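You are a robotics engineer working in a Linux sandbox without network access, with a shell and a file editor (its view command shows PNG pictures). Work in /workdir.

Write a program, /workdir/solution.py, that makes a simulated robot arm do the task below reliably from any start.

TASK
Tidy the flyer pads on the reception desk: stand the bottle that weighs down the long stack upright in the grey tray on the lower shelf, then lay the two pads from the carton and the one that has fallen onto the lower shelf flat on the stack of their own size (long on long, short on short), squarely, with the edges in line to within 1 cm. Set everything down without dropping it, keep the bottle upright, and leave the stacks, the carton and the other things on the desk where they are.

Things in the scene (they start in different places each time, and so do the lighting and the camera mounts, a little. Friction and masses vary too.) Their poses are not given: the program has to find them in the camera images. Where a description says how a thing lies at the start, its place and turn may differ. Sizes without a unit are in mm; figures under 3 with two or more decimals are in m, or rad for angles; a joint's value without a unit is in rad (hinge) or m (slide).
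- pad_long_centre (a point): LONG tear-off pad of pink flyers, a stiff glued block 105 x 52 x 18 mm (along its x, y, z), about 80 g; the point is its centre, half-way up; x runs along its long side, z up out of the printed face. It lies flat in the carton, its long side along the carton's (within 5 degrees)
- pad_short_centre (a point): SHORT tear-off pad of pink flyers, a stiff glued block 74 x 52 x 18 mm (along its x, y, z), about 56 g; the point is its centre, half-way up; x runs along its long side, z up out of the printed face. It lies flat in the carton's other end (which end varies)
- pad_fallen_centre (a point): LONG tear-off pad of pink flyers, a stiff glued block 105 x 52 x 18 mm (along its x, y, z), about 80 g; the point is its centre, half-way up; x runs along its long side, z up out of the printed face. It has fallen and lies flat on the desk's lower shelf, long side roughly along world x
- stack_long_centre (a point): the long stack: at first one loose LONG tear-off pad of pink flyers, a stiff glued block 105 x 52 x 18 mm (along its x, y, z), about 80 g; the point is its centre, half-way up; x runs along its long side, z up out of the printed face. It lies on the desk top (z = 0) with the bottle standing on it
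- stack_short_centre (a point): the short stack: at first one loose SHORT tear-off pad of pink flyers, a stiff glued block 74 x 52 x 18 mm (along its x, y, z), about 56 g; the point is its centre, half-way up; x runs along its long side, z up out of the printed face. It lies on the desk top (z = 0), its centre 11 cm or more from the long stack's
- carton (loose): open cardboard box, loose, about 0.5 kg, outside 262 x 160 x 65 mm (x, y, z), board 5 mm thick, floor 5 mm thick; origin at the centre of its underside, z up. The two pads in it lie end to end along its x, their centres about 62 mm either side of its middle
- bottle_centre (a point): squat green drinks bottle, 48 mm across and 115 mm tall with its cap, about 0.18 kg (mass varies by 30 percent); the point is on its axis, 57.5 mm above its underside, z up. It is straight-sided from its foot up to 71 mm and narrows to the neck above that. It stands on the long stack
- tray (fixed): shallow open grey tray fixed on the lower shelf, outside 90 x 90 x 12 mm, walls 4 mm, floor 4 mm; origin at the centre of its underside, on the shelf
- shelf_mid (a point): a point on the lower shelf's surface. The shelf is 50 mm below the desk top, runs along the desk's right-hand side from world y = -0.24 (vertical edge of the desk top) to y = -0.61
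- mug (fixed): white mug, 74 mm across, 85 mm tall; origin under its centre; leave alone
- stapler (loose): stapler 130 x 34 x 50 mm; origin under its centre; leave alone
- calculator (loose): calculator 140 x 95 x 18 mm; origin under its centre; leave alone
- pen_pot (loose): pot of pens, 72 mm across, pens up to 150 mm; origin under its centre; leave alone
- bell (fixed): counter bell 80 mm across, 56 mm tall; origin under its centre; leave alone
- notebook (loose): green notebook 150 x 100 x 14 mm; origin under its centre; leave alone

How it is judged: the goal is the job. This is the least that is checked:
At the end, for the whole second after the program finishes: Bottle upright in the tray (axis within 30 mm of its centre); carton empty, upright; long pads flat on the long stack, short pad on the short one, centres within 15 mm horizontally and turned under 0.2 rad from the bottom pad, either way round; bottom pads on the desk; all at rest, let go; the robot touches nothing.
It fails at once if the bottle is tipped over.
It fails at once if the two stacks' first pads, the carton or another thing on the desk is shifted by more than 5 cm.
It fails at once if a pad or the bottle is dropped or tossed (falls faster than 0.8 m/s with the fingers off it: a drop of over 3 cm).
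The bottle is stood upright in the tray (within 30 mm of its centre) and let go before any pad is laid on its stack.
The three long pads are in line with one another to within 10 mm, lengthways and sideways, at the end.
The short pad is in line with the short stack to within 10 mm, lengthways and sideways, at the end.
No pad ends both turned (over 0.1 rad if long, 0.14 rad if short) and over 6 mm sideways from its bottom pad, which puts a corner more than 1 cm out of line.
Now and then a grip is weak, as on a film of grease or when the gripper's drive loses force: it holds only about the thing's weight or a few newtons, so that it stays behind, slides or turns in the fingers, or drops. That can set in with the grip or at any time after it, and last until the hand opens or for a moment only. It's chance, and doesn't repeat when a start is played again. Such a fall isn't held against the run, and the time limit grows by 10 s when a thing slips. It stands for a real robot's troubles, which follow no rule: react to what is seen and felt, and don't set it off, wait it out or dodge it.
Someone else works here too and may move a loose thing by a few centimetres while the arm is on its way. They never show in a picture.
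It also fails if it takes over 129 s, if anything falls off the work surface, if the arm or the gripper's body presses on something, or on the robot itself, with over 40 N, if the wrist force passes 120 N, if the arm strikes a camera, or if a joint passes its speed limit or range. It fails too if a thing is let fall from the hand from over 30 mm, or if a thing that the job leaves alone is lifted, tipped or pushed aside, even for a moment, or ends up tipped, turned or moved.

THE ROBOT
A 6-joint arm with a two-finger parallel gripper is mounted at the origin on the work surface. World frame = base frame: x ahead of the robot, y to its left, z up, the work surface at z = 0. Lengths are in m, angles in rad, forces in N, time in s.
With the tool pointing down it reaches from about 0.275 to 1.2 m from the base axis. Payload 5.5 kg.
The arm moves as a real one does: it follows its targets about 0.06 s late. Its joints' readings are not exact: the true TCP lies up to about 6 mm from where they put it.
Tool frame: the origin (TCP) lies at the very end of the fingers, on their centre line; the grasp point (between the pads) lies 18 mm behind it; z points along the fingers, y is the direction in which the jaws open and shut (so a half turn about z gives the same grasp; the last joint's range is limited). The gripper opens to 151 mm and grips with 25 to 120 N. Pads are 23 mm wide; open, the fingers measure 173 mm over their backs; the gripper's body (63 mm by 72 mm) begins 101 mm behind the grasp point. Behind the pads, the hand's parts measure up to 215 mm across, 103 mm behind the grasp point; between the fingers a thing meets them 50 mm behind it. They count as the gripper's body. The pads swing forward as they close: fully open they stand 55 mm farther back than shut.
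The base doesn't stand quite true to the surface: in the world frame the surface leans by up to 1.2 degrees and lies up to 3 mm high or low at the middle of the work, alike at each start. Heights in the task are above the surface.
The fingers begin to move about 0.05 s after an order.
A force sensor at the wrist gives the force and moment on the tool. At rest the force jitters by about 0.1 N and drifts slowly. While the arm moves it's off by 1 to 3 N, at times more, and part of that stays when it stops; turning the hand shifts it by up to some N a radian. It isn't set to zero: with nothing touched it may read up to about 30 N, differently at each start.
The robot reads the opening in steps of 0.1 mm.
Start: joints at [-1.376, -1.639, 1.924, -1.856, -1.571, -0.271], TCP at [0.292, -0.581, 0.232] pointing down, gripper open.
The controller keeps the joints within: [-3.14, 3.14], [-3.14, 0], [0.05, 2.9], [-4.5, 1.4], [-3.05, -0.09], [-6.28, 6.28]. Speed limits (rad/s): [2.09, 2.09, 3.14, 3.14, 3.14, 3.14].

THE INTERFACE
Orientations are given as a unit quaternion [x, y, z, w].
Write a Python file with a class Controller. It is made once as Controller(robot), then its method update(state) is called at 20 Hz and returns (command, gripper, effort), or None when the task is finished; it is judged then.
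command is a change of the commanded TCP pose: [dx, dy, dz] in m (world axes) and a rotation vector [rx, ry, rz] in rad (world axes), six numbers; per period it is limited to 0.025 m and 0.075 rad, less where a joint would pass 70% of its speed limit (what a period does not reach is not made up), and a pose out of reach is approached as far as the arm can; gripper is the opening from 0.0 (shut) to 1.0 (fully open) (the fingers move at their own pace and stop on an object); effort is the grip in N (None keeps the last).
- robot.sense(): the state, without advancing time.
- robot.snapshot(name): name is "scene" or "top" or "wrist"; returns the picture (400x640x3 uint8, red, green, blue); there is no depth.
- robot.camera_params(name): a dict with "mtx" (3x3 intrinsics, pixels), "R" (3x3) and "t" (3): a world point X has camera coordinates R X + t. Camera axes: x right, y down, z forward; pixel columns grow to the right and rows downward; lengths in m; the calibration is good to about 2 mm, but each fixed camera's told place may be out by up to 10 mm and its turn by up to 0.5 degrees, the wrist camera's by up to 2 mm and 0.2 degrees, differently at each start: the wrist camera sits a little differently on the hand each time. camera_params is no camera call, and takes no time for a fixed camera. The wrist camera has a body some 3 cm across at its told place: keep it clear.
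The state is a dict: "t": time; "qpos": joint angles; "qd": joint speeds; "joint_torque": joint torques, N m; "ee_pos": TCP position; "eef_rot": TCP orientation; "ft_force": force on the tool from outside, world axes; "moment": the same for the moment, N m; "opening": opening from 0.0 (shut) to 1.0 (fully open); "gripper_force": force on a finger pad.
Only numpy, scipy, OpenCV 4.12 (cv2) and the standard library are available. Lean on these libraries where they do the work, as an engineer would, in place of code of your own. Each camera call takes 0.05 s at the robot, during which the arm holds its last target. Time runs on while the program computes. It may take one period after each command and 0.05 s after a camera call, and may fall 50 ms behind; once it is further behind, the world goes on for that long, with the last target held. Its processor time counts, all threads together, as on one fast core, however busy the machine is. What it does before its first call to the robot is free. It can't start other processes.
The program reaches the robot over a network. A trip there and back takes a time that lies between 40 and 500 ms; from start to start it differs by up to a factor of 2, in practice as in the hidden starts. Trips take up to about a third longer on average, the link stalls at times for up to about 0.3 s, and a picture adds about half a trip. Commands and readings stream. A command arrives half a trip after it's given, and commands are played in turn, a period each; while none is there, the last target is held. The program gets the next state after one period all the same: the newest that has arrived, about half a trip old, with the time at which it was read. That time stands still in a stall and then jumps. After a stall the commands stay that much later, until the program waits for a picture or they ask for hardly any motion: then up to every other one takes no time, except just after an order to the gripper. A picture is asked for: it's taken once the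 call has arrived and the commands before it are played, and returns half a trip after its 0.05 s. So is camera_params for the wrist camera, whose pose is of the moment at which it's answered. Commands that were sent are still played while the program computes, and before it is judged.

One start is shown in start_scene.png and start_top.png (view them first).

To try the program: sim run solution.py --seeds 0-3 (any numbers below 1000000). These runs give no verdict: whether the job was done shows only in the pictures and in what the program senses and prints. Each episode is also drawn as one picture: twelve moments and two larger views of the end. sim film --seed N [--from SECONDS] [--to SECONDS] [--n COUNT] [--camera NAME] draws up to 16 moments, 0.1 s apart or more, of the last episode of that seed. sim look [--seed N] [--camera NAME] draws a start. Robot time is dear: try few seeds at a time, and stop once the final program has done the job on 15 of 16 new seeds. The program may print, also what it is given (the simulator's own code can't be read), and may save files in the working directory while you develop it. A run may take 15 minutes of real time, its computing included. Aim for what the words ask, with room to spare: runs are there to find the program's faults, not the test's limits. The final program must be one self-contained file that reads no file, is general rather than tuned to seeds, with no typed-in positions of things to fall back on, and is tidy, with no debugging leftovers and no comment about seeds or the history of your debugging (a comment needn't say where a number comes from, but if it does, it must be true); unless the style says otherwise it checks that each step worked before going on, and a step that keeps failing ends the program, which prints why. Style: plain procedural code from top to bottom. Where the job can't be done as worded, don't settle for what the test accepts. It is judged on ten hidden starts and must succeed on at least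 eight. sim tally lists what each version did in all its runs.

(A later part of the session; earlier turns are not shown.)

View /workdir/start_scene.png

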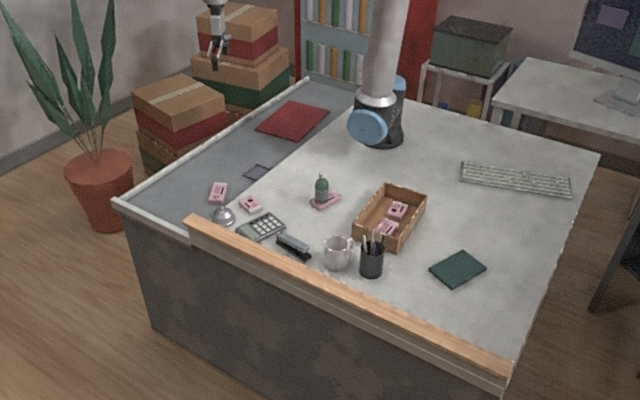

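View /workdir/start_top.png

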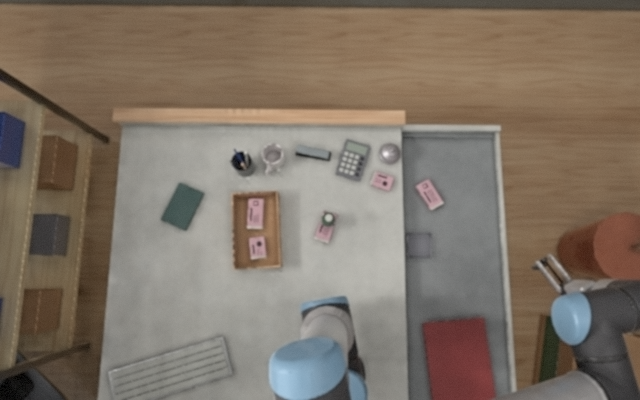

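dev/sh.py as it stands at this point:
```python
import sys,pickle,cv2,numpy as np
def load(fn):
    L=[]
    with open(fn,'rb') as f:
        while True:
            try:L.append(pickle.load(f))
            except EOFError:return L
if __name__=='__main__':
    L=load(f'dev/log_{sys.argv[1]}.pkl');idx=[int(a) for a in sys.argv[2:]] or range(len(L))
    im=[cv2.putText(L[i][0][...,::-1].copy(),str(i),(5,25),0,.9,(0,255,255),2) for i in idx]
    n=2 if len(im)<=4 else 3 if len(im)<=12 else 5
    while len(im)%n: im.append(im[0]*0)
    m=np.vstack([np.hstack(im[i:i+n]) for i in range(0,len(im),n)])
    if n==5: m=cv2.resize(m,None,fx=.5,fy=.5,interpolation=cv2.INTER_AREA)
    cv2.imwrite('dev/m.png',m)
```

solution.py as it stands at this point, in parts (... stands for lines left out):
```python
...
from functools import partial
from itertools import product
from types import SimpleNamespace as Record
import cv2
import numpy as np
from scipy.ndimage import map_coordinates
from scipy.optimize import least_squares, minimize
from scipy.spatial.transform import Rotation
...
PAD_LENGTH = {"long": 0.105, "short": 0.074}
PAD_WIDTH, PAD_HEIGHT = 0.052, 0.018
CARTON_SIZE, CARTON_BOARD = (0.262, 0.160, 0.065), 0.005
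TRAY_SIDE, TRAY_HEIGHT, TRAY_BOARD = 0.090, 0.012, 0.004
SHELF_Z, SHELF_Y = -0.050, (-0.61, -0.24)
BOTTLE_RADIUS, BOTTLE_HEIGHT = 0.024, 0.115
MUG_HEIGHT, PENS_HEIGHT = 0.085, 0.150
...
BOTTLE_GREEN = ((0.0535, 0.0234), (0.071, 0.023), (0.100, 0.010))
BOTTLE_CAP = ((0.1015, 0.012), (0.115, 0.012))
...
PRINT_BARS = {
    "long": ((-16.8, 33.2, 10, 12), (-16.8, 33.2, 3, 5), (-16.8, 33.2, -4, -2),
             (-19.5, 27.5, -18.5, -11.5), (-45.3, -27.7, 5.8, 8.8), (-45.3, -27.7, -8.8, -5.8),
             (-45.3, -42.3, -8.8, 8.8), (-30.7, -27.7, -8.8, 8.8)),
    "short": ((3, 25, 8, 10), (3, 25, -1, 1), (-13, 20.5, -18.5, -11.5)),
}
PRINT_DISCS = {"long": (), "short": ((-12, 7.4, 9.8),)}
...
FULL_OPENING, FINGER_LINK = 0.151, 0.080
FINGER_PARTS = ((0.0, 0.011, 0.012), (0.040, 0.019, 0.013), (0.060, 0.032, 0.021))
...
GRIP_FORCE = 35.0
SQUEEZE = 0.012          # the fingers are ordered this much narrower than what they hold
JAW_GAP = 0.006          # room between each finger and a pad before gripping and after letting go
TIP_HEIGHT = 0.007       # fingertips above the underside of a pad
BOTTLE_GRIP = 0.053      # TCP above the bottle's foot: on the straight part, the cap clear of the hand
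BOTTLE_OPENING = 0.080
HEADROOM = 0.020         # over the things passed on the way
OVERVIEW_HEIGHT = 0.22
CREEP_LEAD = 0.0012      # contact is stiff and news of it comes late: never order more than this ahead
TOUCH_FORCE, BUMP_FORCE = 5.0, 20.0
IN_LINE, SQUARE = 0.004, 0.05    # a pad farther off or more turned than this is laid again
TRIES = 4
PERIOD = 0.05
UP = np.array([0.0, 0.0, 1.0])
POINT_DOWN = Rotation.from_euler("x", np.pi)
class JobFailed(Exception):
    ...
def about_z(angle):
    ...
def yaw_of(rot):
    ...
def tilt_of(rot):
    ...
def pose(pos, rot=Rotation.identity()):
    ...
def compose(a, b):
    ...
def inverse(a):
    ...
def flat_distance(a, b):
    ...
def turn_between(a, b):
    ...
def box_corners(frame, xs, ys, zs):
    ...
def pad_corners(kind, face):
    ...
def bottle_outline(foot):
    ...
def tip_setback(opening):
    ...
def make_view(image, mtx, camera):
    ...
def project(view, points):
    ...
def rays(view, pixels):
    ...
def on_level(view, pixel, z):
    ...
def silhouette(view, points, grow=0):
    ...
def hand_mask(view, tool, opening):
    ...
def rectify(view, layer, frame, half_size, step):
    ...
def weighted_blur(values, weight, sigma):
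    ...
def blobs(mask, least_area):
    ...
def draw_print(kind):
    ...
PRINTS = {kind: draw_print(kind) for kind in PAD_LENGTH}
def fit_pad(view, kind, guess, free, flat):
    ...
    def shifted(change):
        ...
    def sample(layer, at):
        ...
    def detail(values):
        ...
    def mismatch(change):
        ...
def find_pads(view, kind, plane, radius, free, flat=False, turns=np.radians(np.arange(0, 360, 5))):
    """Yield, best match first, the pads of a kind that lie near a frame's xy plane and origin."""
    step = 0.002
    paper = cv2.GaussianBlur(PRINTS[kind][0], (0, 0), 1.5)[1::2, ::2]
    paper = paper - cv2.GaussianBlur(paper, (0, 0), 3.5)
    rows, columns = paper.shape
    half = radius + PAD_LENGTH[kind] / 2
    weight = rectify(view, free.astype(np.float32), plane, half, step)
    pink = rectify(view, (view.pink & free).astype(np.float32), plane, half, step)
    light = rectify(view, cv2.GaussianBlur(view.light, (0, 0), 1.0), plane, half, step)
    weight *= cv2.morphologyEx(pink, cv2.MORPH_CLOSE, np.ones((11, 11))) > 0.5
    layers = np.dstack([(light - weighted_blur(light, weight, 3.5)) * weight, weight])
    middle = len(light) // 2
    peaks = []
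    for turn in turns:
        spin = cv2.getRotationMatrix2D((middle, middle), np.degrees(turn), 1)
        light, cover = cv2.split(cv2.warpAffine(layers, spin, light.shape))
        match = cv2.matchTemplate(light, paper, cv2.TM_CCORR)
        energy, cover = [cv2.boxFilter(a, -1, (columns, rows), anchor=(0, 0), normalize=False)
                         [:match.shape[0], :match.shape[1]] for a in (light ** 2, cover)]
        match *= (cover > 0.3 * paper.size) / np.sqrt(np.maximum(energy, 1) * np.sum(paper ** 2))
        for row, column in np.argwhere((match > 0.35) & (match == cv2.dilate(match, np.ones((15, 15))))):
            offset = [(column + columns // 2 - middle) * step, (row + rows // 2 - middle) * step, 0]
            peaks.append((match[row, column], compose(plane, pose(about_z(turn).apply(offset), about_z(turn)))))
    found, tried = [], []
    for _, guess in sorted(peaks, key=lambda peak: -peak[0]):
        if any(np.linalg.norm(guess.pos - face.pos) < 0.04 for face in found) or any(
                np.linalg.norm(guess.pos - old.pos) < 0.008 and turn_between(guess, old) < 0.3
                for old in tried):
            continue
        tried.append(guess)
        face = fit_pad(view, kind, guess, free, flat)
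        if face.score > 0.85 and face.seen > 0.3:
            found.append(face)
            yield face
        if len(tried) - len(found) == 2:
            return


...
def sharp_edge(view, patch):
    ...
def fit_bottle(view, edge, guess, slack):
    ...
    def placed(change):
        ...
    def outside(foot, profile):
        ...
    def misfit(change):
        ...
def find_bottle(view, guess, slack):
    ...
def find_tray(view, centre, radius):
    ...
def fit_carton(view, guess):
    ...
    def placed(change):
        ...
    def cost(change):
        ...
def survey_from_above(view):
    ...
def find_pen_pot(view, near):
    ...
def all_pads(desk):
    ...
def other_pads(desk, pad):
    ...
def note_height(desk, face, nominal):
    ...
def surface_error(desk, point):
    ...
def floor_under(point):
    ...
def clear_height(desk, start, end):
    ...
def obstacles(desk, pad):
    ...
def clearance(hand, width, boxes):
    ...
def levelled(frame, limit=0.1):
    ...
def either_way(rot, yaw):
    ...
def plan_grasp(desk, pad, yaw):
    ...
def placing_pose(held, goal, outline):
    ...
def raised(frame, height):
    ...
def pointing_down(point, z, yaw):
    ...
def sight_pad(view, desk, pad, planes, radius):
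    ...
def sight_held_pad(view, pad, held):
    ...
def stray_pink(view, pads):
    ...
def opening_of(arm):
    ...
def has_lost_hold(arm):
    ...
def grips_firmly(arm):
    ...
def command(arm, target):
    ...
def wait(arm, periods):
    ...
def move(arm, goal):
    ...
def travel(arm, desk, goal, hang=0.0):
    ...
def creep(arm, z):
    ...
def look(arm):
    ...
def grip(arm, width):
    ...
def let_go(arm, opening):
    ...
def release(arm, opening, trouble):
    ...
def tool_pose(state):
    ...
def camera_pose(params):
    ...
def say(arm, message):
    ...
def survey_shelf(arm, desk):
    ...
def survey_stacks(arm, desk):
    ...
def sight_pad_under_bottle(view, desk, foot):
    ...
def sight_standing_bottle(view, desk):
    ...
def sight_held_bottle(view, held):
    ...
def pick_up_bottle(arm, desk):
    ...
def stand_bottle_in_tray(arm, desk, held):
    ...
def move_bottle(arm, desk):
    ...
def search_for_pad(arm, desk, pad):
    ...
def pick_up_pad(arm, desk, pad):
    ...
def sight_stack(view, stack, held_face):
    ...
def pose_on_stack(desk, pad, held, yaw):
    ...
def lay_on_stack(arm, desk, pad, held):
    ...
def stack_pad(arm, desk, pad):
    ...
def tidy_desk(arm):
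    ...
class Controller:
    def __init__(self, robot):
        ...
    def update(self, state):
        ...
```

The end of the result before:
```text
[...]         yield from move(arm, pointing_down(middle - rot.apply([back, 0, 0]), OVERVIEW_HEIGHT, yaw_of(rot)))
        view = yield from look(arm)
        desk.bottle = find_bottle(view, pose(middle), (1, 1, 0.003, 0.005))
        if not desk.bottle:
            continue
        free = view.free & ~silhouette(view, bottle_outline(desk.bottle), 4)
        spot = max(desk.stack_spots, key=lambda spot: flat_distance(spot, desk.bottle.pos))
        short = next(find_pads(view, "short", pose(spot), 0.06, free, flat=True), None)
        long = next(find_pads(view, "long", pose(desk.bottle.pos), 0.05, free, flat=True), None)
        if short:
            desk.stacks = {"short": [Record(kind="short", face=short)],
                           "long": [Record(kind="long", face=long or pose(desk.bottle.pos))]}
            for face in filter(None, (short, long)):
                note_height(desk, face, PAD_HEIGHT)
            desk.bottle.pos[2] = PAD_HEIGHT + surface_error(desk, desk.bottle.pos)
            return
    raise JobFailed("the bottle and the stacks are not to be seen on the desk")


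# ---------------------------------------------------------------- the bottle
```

```bash
cd /workdir; sed -i 's/face.seen > 0.3:/face.seen > 0.25:/' solution.py; cat > dev/hook.py <<'E'
_cmd=G['command'];H=dict(n=0,was=False,k=0,left=0,fired=False)
PLANS=[{1:'lift',3:'mid',5:'view'},{1:'mid',4:'down',6:'lift'},{2:'view',4:'rim',6:'mid'},{2:'lift',4:'view',6:'down'}]
def command(arm,target):
    plan=PLANS[H.setdefault('p',{'31324':0,'53166':1,'5137':2,'27273':3}.get(S['file'].split('_')[1][:-4],2))]
    held=arm.hold is not None
    if held and not H['was']: H.update(n=H['n']+1,p0=arm.target.pos.copy(),fired=False,still=0,top=0)
    H['was']=held
    if held and not H['fired']:
        d=np.linalg.norm((target.pos-H['p0'])[:2]);m=plan.get(H['n']);dz=target.pos[2]-arm.target.pos[2]
        H['still']=H['still']+1 if d>.05 and np.linalg.norm(target.pos-arm.target.pos)<1e-9 else 0
        if (m=='lift' and dz>0) or (m=='mid' and d>.15) or (m=='rim' and d>.045) or (m=='view' and H['still']==1) or (m=='down' and d>.05 and dz<-1e-3 and target.pos[2]<.075):
            H.update(fired=True,left=4);P('INJECT',m,target.pos*1000)
    for a,g,e in _cmd(arm,target):
        if H['left']>0: H['left']-=1;g=(arm.hold or .05)/.151+.02
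        yield a,g,e
G['command']=command
E
sim run dev/wrap.py --seeds 2,5,12,24 > dev/o3.txt; grep -vE "LOOK|fit_pad|plan_grasp|find_|creep None|sight_held|387.5|printed|GRIPF" dev/o3.txt
```

```text
seed 2: ran (60.28 s, 5.56 s of it while the program computed)
  peaks (forces smoothed over 0.04 s; joint_speed as a share of its limit): {'wrist_N': 15.61, 'joint_speed': 0.46}; upsets: ['pad_fallen was moved 19 mm at 15.0 s']
    /workdir/dev/log_5137.pkl
       [20.8] creep touch z-goal 8.3 [-1.   0.9  8. ]
      22.3 s  the bottle stands in the tray, 1 mm off its centre
       [30.0] INJECT view [372.5  74.7 109.3]
      31.8 s  trouble with the fallen pad: lost
       [43.2] creep touch z-goal 3.5 [-3.6  1.1 11.8]
      44.7 s  the fallen pad lies 0.0 mm along, 0.1 mm across and -0.004 rad turned from the one below
       [50.3] INJECT rim [477.8 274.3 108.5]
      50.9 s  trouble with the carton's long pad: lost
      57.4 s  stopped: the carton's long pad is not to be seen lying face up
seed 5: ran (39.91 s, 2.88 s of it while the program computed)
  peaks (forces smoothed over 0.04 s; joint_speed as a share of its limit): {'wrist_N': 57.05, 'joint_speed': 0.43}
    /workdir/dev/log_31324.pkl
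       [10.2] INJECT lift [ 546.5 -155.6   67.8]
       [11.7] creep touch z-goal 11.0 [-1.2  1.2  7.8]
      12.3 s  no good hold of the bottle
       [24.0] creep touch z-goal 13.6 [-1.1  1.1  9.6]
      25.7 s  the bottle stands in the tray, 1 mm off its centre
       [31.6] INJECT mid [ 515.  -215.   108.2]
      32.4 s  trouble with the fallen pad: lost
      37.9 s  no good hold of the fallen pad
      38.0 s  no good hold of the fallen pad
      38.2 s  no good hold of the fallen pad
      38.3 s  no good hold of the fallen pad
      38.3 s  stopped: the fallen pad could not be laid in line
seed 12: ran (23.02 s, 2.58 s of it while the program computed)
  peaks (forces smoothed over 0.04 s; joint_speed as a share of its limit): {'wrist_N': 10.28, 'joint_speed': 0.43}
    /workdir/dev/log_53166.pkl
       [10.3] INJECT mid [ 461.3 -293.3  158. ]
      10.8 s  trouble with the bottle: lost
      14.6 s  no good hold of the bottle
      18.1 s  no good hold of the bottle
      21.4 s  stopped: the bottle is not to be seen standing upright
seed 24: ran (89.68 s, 4.4 s of it while the program computed)
  peaks (forces smoothed over 0.04 s; joint_speed as a share of its limit): {'wrist_N': 20.94, 'joint_speed': 0.6}; upsets: ['pad_fallen was moved 35 mm at 9.1 s']
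    /workdir/dev/log_27273.pkl
       [17.3] creep touch z-goal 15.3 [-0.8  0.6  6.6]
      18.9 s  the bottle stands in the tray, 3 mm off its centre
       [23.6] INJECT lift [ 358.  -313.7  -50.9]
      24.2 s  trouble with the fallen pad: lost
       [36.3] creep touch z-goal 4.9 [-2.5  0.7 10.6]
      37.8 s  the fallen pad lies -0.4 mm along, -0.3 mm across and 0.001 rad turned from the one below
       [47.2] INJECT view [ 539.2 -189.9  108.6]
      48.7 s  trouble with the carton's long pad: lost
      53.3 s  trouble with the carton's long pad: lost
       [59.8] INJECT down [ 548.9 -107.5   71.6]
      60.7 s  trouble with the carton's long pad: lost
       [72.0] creep touch z-goal 2.5 [-4.4  2.5 12.4]
      73.4 s  the carton's long pad lies -0.2 mm along, -0.1 mm across and -0.001 rad turned from the one below
       [86.2] creep touch z-goal 8.3 [-4.3  1.7 12.7]
      87.7 s  the carton's short pad lies 0.4 mm along, -0.2 mm across and -0.003 rad turned from the one below
      88.2 s  done
seed 2 drawn, picture: /workdir/pics/film_19_2.png
seed 5 drawn, picture: /workdir/pics/film_19_5.png
seed 12 drawn, picture: /workdir/pics/film_19_12.png
seed 24 drawn, picture: /workdir/pics/film_19_24.png
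4 run
```

```bash
cd /workdir; sed -n '/^seed 2: /,/^seed 5: /p' dev/o3.txt | sed -n '/INJECT rim/,$p';  sed -n '/^seed 5: /,/^seed 12: /p' dev/o3.txt | sed -n '/INJECT mid/,$p'; sed -n '/^seed 12: /,/^seed 24: /p' dev/o3.txt | sed -n '/INJECT mid/,$p'; sed -n '/^seed 24: /,$p' dev/o3.txt | sed -n '/INJECT view/,/73.4 s/p'
python3 - <<'E'
import sys;sys.path.insert(0,'dev')
from sh import *
im=[]
for n,ts in(('5137',(31,35)),('5137',(51,60)),('31324',(32,40)),('53166',(10,16)),('27273',(48,53))):
    im+=[cv2.putText(l[0][...,::-1].copy(),f"{n} {l[4]['t']:.1f}",(5,25),0,.9,(0,255,255),2) for l in load(f'dev/log_{n}.pkl') if ts[0]<l[4]['t']<ts[1]][:3]
while len(im)%3:im.append(im[0]*0)
cv2.imwrite('dev/m.png',np.vstack([np.hstack(im[i:i+3]) for i in range(0,len(im),3)]))
E
```

View /workdir/dev/m.png

```text
       [50.3] INJECT rim [477.8 274.3 108.5]
       [50.6] GRIPFORCE 0.0 52.906074270557035
      50.9 s  trouble with the carton's long pad: lost
       [51.3] plan_grasp  room -2.3 w 0.052 fault 6.3
       [52.4] LOOK 17 [448.6 218.2 105. ] [ -20.1    0.  -180. ]  drift [-0.  0.  0.] open 64.0 0
       [54.3] LOOK 18 [448.6 218.2 180. ] [ -20.1   -0.  -180. ]  drift [ 0. -0.  0.] open 151.0 0
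       [54.3] fit_pad long [448.1 316.8  25.3] [-128.    33.8  -19.4] score=0.305 seen=1.000
       [54.3] fit_pad long [450.3 314.   33.3] [-128.3   36.2  -17.8] score=0.302 seen=1.000
       [54.3] fit_pad long [451.4 312.4  37.1] [-110.    -9.7  -15.2] score=0.330 seen=1.000
       [57.4] LOOK 19 [448.6 218.2 180. ] [  69.9   -0.  -180. ]  drift [ 0. -0.  0.] open 151.0 0
       [57.4] fit_pad long [442.6 316.2  27.2] [-112.4  -10.5   48. ] score=0.511 seen=1.000
       [57.4] fit_pad long [441.5 316.1  19.7] [-113.2   -3.    49.6] score=0.517 seen=1.000
       [57.4] fit_pad long [595.  243.2  49. ] [150.4 -11.3  14.9] score=0.517 seen=1.000
       [57.4] fit_pad long [599.7 275.2  47.4] [-30.1  -1.2  -0.1] score=0.366 seen=1.000
       [57.4] fit_pad long [605.7 237.5  27.7] [151.4 -27.1   3.4] score=0.586 seen=1.000
       [57.4] fit_pad long [610.7 269.6  25.5] [-33.   17.5 -11.9] score=0.444 seen=1.000
       [57.4] fit_pad long [594.  243.7  37.5] [147.9  44.3   4.4] score=0.505 seen=1.000
       [57.4] fit_pad long [604.3 272.3  31.2] [-34.1 -10.6 -19.2] score=0.371 seen=1.000
       [57.4] fit_pad long [602.1 239.4  43.1] [151.6 -30.5  14.3] score=0.592 seen=1.000
       [57.4] fit_pad long [600.5 272.5  53. ] [-30.1  31.1 -22. ] score=0.449 seen=1.000
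       [57.4] fit_pad long [600.4 275.   46.1] [-30.4  -3.2   1.9] score=0.364 seen=1.000
      57.4 s  stopped: the carton's long pad is not to be seen lying face up
    [387.5   0.  316.8   0.  387.5 202.7] [  95.3  -10.2 -223. ] [ 90.    0.  -20.5] 
seed 5: ran (39.91 s, 2.88 s of it while the program computed)
       [31.6] INJECT mid [ 515.  -215.   108.2]
       [32.4] LOOK 12 [ 515.8 -210.2  108.2] [ 61.9  -0.  180. ]  drift [0. 0. 0.] open 40.0 0
      32.4 s  trouble with the fallen pad: lost
       [32.9] plan_grasp  room 7.0 w 0.052 fault 0.0
       [33.7] LOOK 13 [ 515.8 -210.2  105. ] [  61.9   -0.  -180. ]  drift [-0. -0. -0.] open 64.0 0
       [33.7] fit_pad long [ 472.3 -309.   -34.6] [93.7  5.4 20. ] score=0.565 seen=1.000
       [33.7] fit_pad long [ 501.1 -302.3  -43.2] [-83.7 -33.2 -15.2] score=0.863 seen=0.980
       [33.7] plan_grasp  room 2.1 w 0.052 fault 2.9
       [37.0] LOOK 14 [ 500.3 -301.4  -39. ] [  96.3   33.3 -164.9]  drift [ 0.6 -0.7  1.7] open 64.0 24
       [37.0] fit_pad long [ 501.  -301.4  -38.5] [-89.1   0.8  -0.3] score=0.852 seen=1.000
       [37.0] plan_grasp  room 7.0 w 0.052 fault 3.8
      37.9 s  no good hold of the fallen pad
       [37.9] plan_grasp  room 7.0 w 0.052 fault 3.8
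      38.0 s  no good hold of the fallen pad
       [38.0] plan_grasp  room 7.0 w 0.052 fault 3.8
      38.2 s  no good hold of the fallen pad
       [38.2] plan_grasp  room 7.0 w 0.052 fault 3.8
      38.3 s  no good hold of the fallen pad
      38.3 s  stopped: the fallen pad could not be laid in line
    [387.5   0.  316.8   0.  387.5 202.7] [  95.3  -10.2 -223. ] [ 90.    0.  -20.5] 
seed 12: ran (23.02 s, 2.58 s of it while the program computed)
       [10.3] INJECT mid [ 461.3 -293.3  158. ]
       [10.6] GRIPFORCE 0.0 50.99954907161805
      10.8 s  trouble with the bottle: lost
       [12.0] LOOK 5 [ 466.3 -321.1  141.2] [ -0.  -0. 180.]  drift [ 0.1 -0.1  0.1] open 64.0 0
       [12.0] find_bottle  [ 613.3 -313.8  -76.6] [-0.  -6.8  0.1] misfit=1.176
       [12.0] find_bottle  None
       [13.2] LOOK 6 [ 466.2 -320.9   85. ] [   0.    0. -180.]  drift [-0.  0. -0.] open 80.0 0
       [13.2] find_bottle  [ 621.3 -315.1  -44.7] [  0.1 -12.5  -1.3] misfit=1.302
       [13.2] find_bottle  None
       [14.6] LOOK 7 [ 466.2 -320.9  220. ] [ -0.  -0. 180.]  drift [ 0. -0.  0.] open 80.0 0
       [14.6] find_bottle  [ 609.  -311.   -90.9] [-0.  -4.4  0.8] misfit=1.960
       [14.6] find_bottle  [ 595.1 -311.2  -55.2] [-0. -0.  0.] misfit=2.416
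      14.6 s  no good hold of the bottle
       [16.6] LOOK 8 [ 595.1 -311.2   79.8] [  -0.    0. -180.]  drift [-0.  0. -0.] open 80.0 0
       [16.6] find_bottle  [ 669.7 -323.   -49.7] [-0.   0.3 -2. ] misfit=2.494
       [16.6] find_bottle  None
       [18.1] LOOK 9 [ 595.1 -311.2  220. ] [  0.  -0. 180.]  drift [ 0. -0.  0.] open 80.0 0
       [18.1] find_bottle  [ 668.6 -322.6  -30.2] [-0.   0.4 -1.5] misfit=1.878
       [18.1] find_bottle  [ 668.4 -321.2  -55.1] [-0. -0.  0.] misfit=2.119
      18.1 s  no good hold of the bottle
       [19.9] LOOK 10 [ 668.4 -321.2   79.9] [   0.    0. -180.]  drift [-0.  0. -0.] open 80.0 0
       [19.9] find_bottle  [ 664.5 -325.8  -28.3] [-0.4 15.2 -3. ] misfit=1.882
       [21.4] LOOK 11 [ 668.4 -321.2  220. ] [ -0.  -0. 180.]  drift [ 0. -0.  0.] open 80.0 0
       [21.4] find_bottle  [ 667.8 -320.5  -37. ] [0.1 7.7 0.8] misfit=1.749
       [21.4] find_bottle  None
      21.4 s  stopped: the bottle is not to be seen standing upright
    [387.5   0.  316.8   0.  387.5 202.7] [  95.3  -10.2 -223. ] [ 90.    0.  -20.5] 
seed 24: ran (89.68 s, 4.4 s of it while the program computed)
       [47.2] INJECT view [ 539.2 -189.9  108.6]
       [47.9] LOOK 16 [ 539.2 -189.9  108.6] [  85.9   -0.  -180. ]  drift [ 0. -0.  0.] open 55.1 0
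       [47.9] fit_pad long [ 531.9 -165.6  127.6] [ 87.5 -13.9  14.1] score=0.363 seen=0.951
       [47.9] fit_pad long [ 531.  -170.9  122.1] [ 86.4 -17.4   5.6] score=0.418 seen=0.938
       [47.9] fit_pad long [ 540.3 -182.6  136.3] [ 87.3 -41.   -1.6] score=0.351 seen=0.979
       [47.9] sight_held_pad  None
       [47.9] fit_pad long [ 546.2 -107.1   31.9] [-94.1  -0.   -0. ] score=0.969 seen=0.928
       [47.9] GRIPFORCE 0.0 55.05091511936341
      48.7 s  trouble with the carton's long pad: lost
       [49.1] plan_grasp  room 7.0 w 0.052 fault 0.0
       [50.2] LOOK 17 [ 539.5 -186.7  105. ] [  85.9   -0.  -180. ]  drift [-0. -0. -0.] open 64.0 0
       [50.2] fit_pad long [ 531.2 -221.    11.5] [98.7 -1.   1.1] score=0.986 seen=1.000
       [50.2] plan_grasp  room 7.0 w 0.052 fault 0.0
       [52.0] LOOK 18 [ 531.2 -221.    14.2] [ 98.7  -0.  180. ]  drift [ 0.   0.1 -0. ] open 64.0 0
       [52.0] fit_pad long [ 531.7 -221.7   13.6] [98.8 -1.6  1.1] score=0.985 seen=0.999
       [52.8] GRIPFORCE 35.81245958805084 50.403759946949606
       [52.9] GRIPFORCE 8.111384958028793 51.71449602122017
      53.3 s  trouble with the carton's long pad: lost
       [53.7] plan_grasp  room 7.0 w 0.052 fault 0.0
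       [54.6] LOOK 19 [ 531.3 -221.4  105. ] [ 98.8   0.  180. ]  drift [ 0. -0.  0.] open 64.0 0
       [54.6] fit_pad long [ 528.4 -222.    12.2] [98.8 -1.7  2.3] score=0.985 seen=1.000
       [54.6] plan_grasp  room 7.0 w 0.052 fault 0.0
       [55.8] LOOK 20 [ 528.3 -222.    14.8] [  98.8   -0.  -180. ]  drift [-0.  0. -0.] open 64.0 0
       [55.8] fit_pad long [ 528.8 -222.2   13.3] [98.9 -1.2  0.6] score=0.985 seen=1.000
       [56.7] GRIPFORCE 35.76208412647247 50.403759946949606
       [58.6] LOOK 21 [ 540.3 -189.7  109. ] [  85.9   -0.  -180. ]  drift [-0.1  0.  -0.1] open 50.3 36
       [58.6] fit_pad long [ 537.6 -189.3  124.1] [85.9 -1.3  0.9] score=0.992 seen=0.930
       [58.6] sight_held_pad  [  0.2  -2.7 -15.1] [   0.1    1.3 -179.1] 
       [58.6] fit_pad long [ 546.2 -107.    32.2] [-94.2   0.    0. ] score=0.990 seen=0.920
       [59.8] INJECT down [ 548.9 -107.5   71.6]
       [60.1] GRIPFORCE 0.0 54.33596816976128
       [60.7] LOOK 22 [ 549.  -107.5   49.1] [ 85.9   0.  180. ]  drift [ 0.1 -0.   0.1] open 40.0 0
      60.7 s  trouble with the carton's long pad: lost
       [61.1] plan_grasp  room 3.2 w 0.052 fault 0.8
       [62.1] LOOK 23 [ 549.  -107.5  105. ] [ 85.9   0.  180. ]  drift [ 0. -0.  0.] open 64.0 0
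       [62.1] fit_pad long [ 574.9 -100.2   33.9] [-94.4  -4.4 -22.3] score=0.651 seen=0.992
       [62.1] fit_pad long [ 544.8 -103.1   48.8] [85.6 -1.   2.1] score=0.992 seen=1.000
       [62.1] plan_grasp  room 5.6 w 0.052 fault 0.0
       [63.3] LOOK 24 [ 544.8 -103.1   51.5] [  85.6   -0.  -180. ]  drift [-0.  0. -0.] open 64.0 0
       [63.3] fit_pad long [ 545.1 -103.    50.1] [85.6 -0.8  0.9] score=0.992 seen=1.000
       [64.2] GRIPFORCE 35.36517798900604 50.403759946949606
       [66.1] LOOK 25 [ 540.1 -189.5  108.7] [  85.8   -0.  -180. ]  drift [-0.1  0.  -0.1] open 50.3 36
       [66.1] fit_pad long [ 537.4 -189.5  123.5] [86.  -0.9  0.9] score=0.991 seen=0.931
       [66.1] sight_held_pad  [ -0.2  -2.7 -14.8] [  -0.2    0.9 -179.1] 
       [66.1] fit_pad long [ 544.3 -106.    32.3] [-94.  -0.   0.] score=0.990 seen=0.928
       [68.2] LOOK 26 [ 547.  -106.1   49.5] [  85.7    0.  -180. ]  drift [-0.  0. -0.] open 50.3 36
       [68.2] fit_pad long [ 544.3 -106.1   64.2] [85.9 -0.9  0.6] score=0.992 seen=0.931
       [68.2] sight_held_pad  [ -0.2  -2.7 -14.7] [  -0.2    0.9 -179.4] 
       [69.6] creep None z-goal 0.3 [ 0.3 -0.2  0.1]
       [72.0] creep touch z-goal 2.5 [-4.4  2.5 12.4]
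       [73.4] LOOK 27 [ 547.1 -106.1   95.3] [ 85.7   0.  180. ]  drift [ 0.1 -0.   0.1] open 64.0 0
       [73.4] fit_pad long [ 544.2 -105.8   49.6] [85.9 -1.1  1.8] score=0.992 seen=1.000
      73.4 s  the carton's long pad lies -0.2 mm along, -0.1 mm across and -0.001 rad turned from the one below
```

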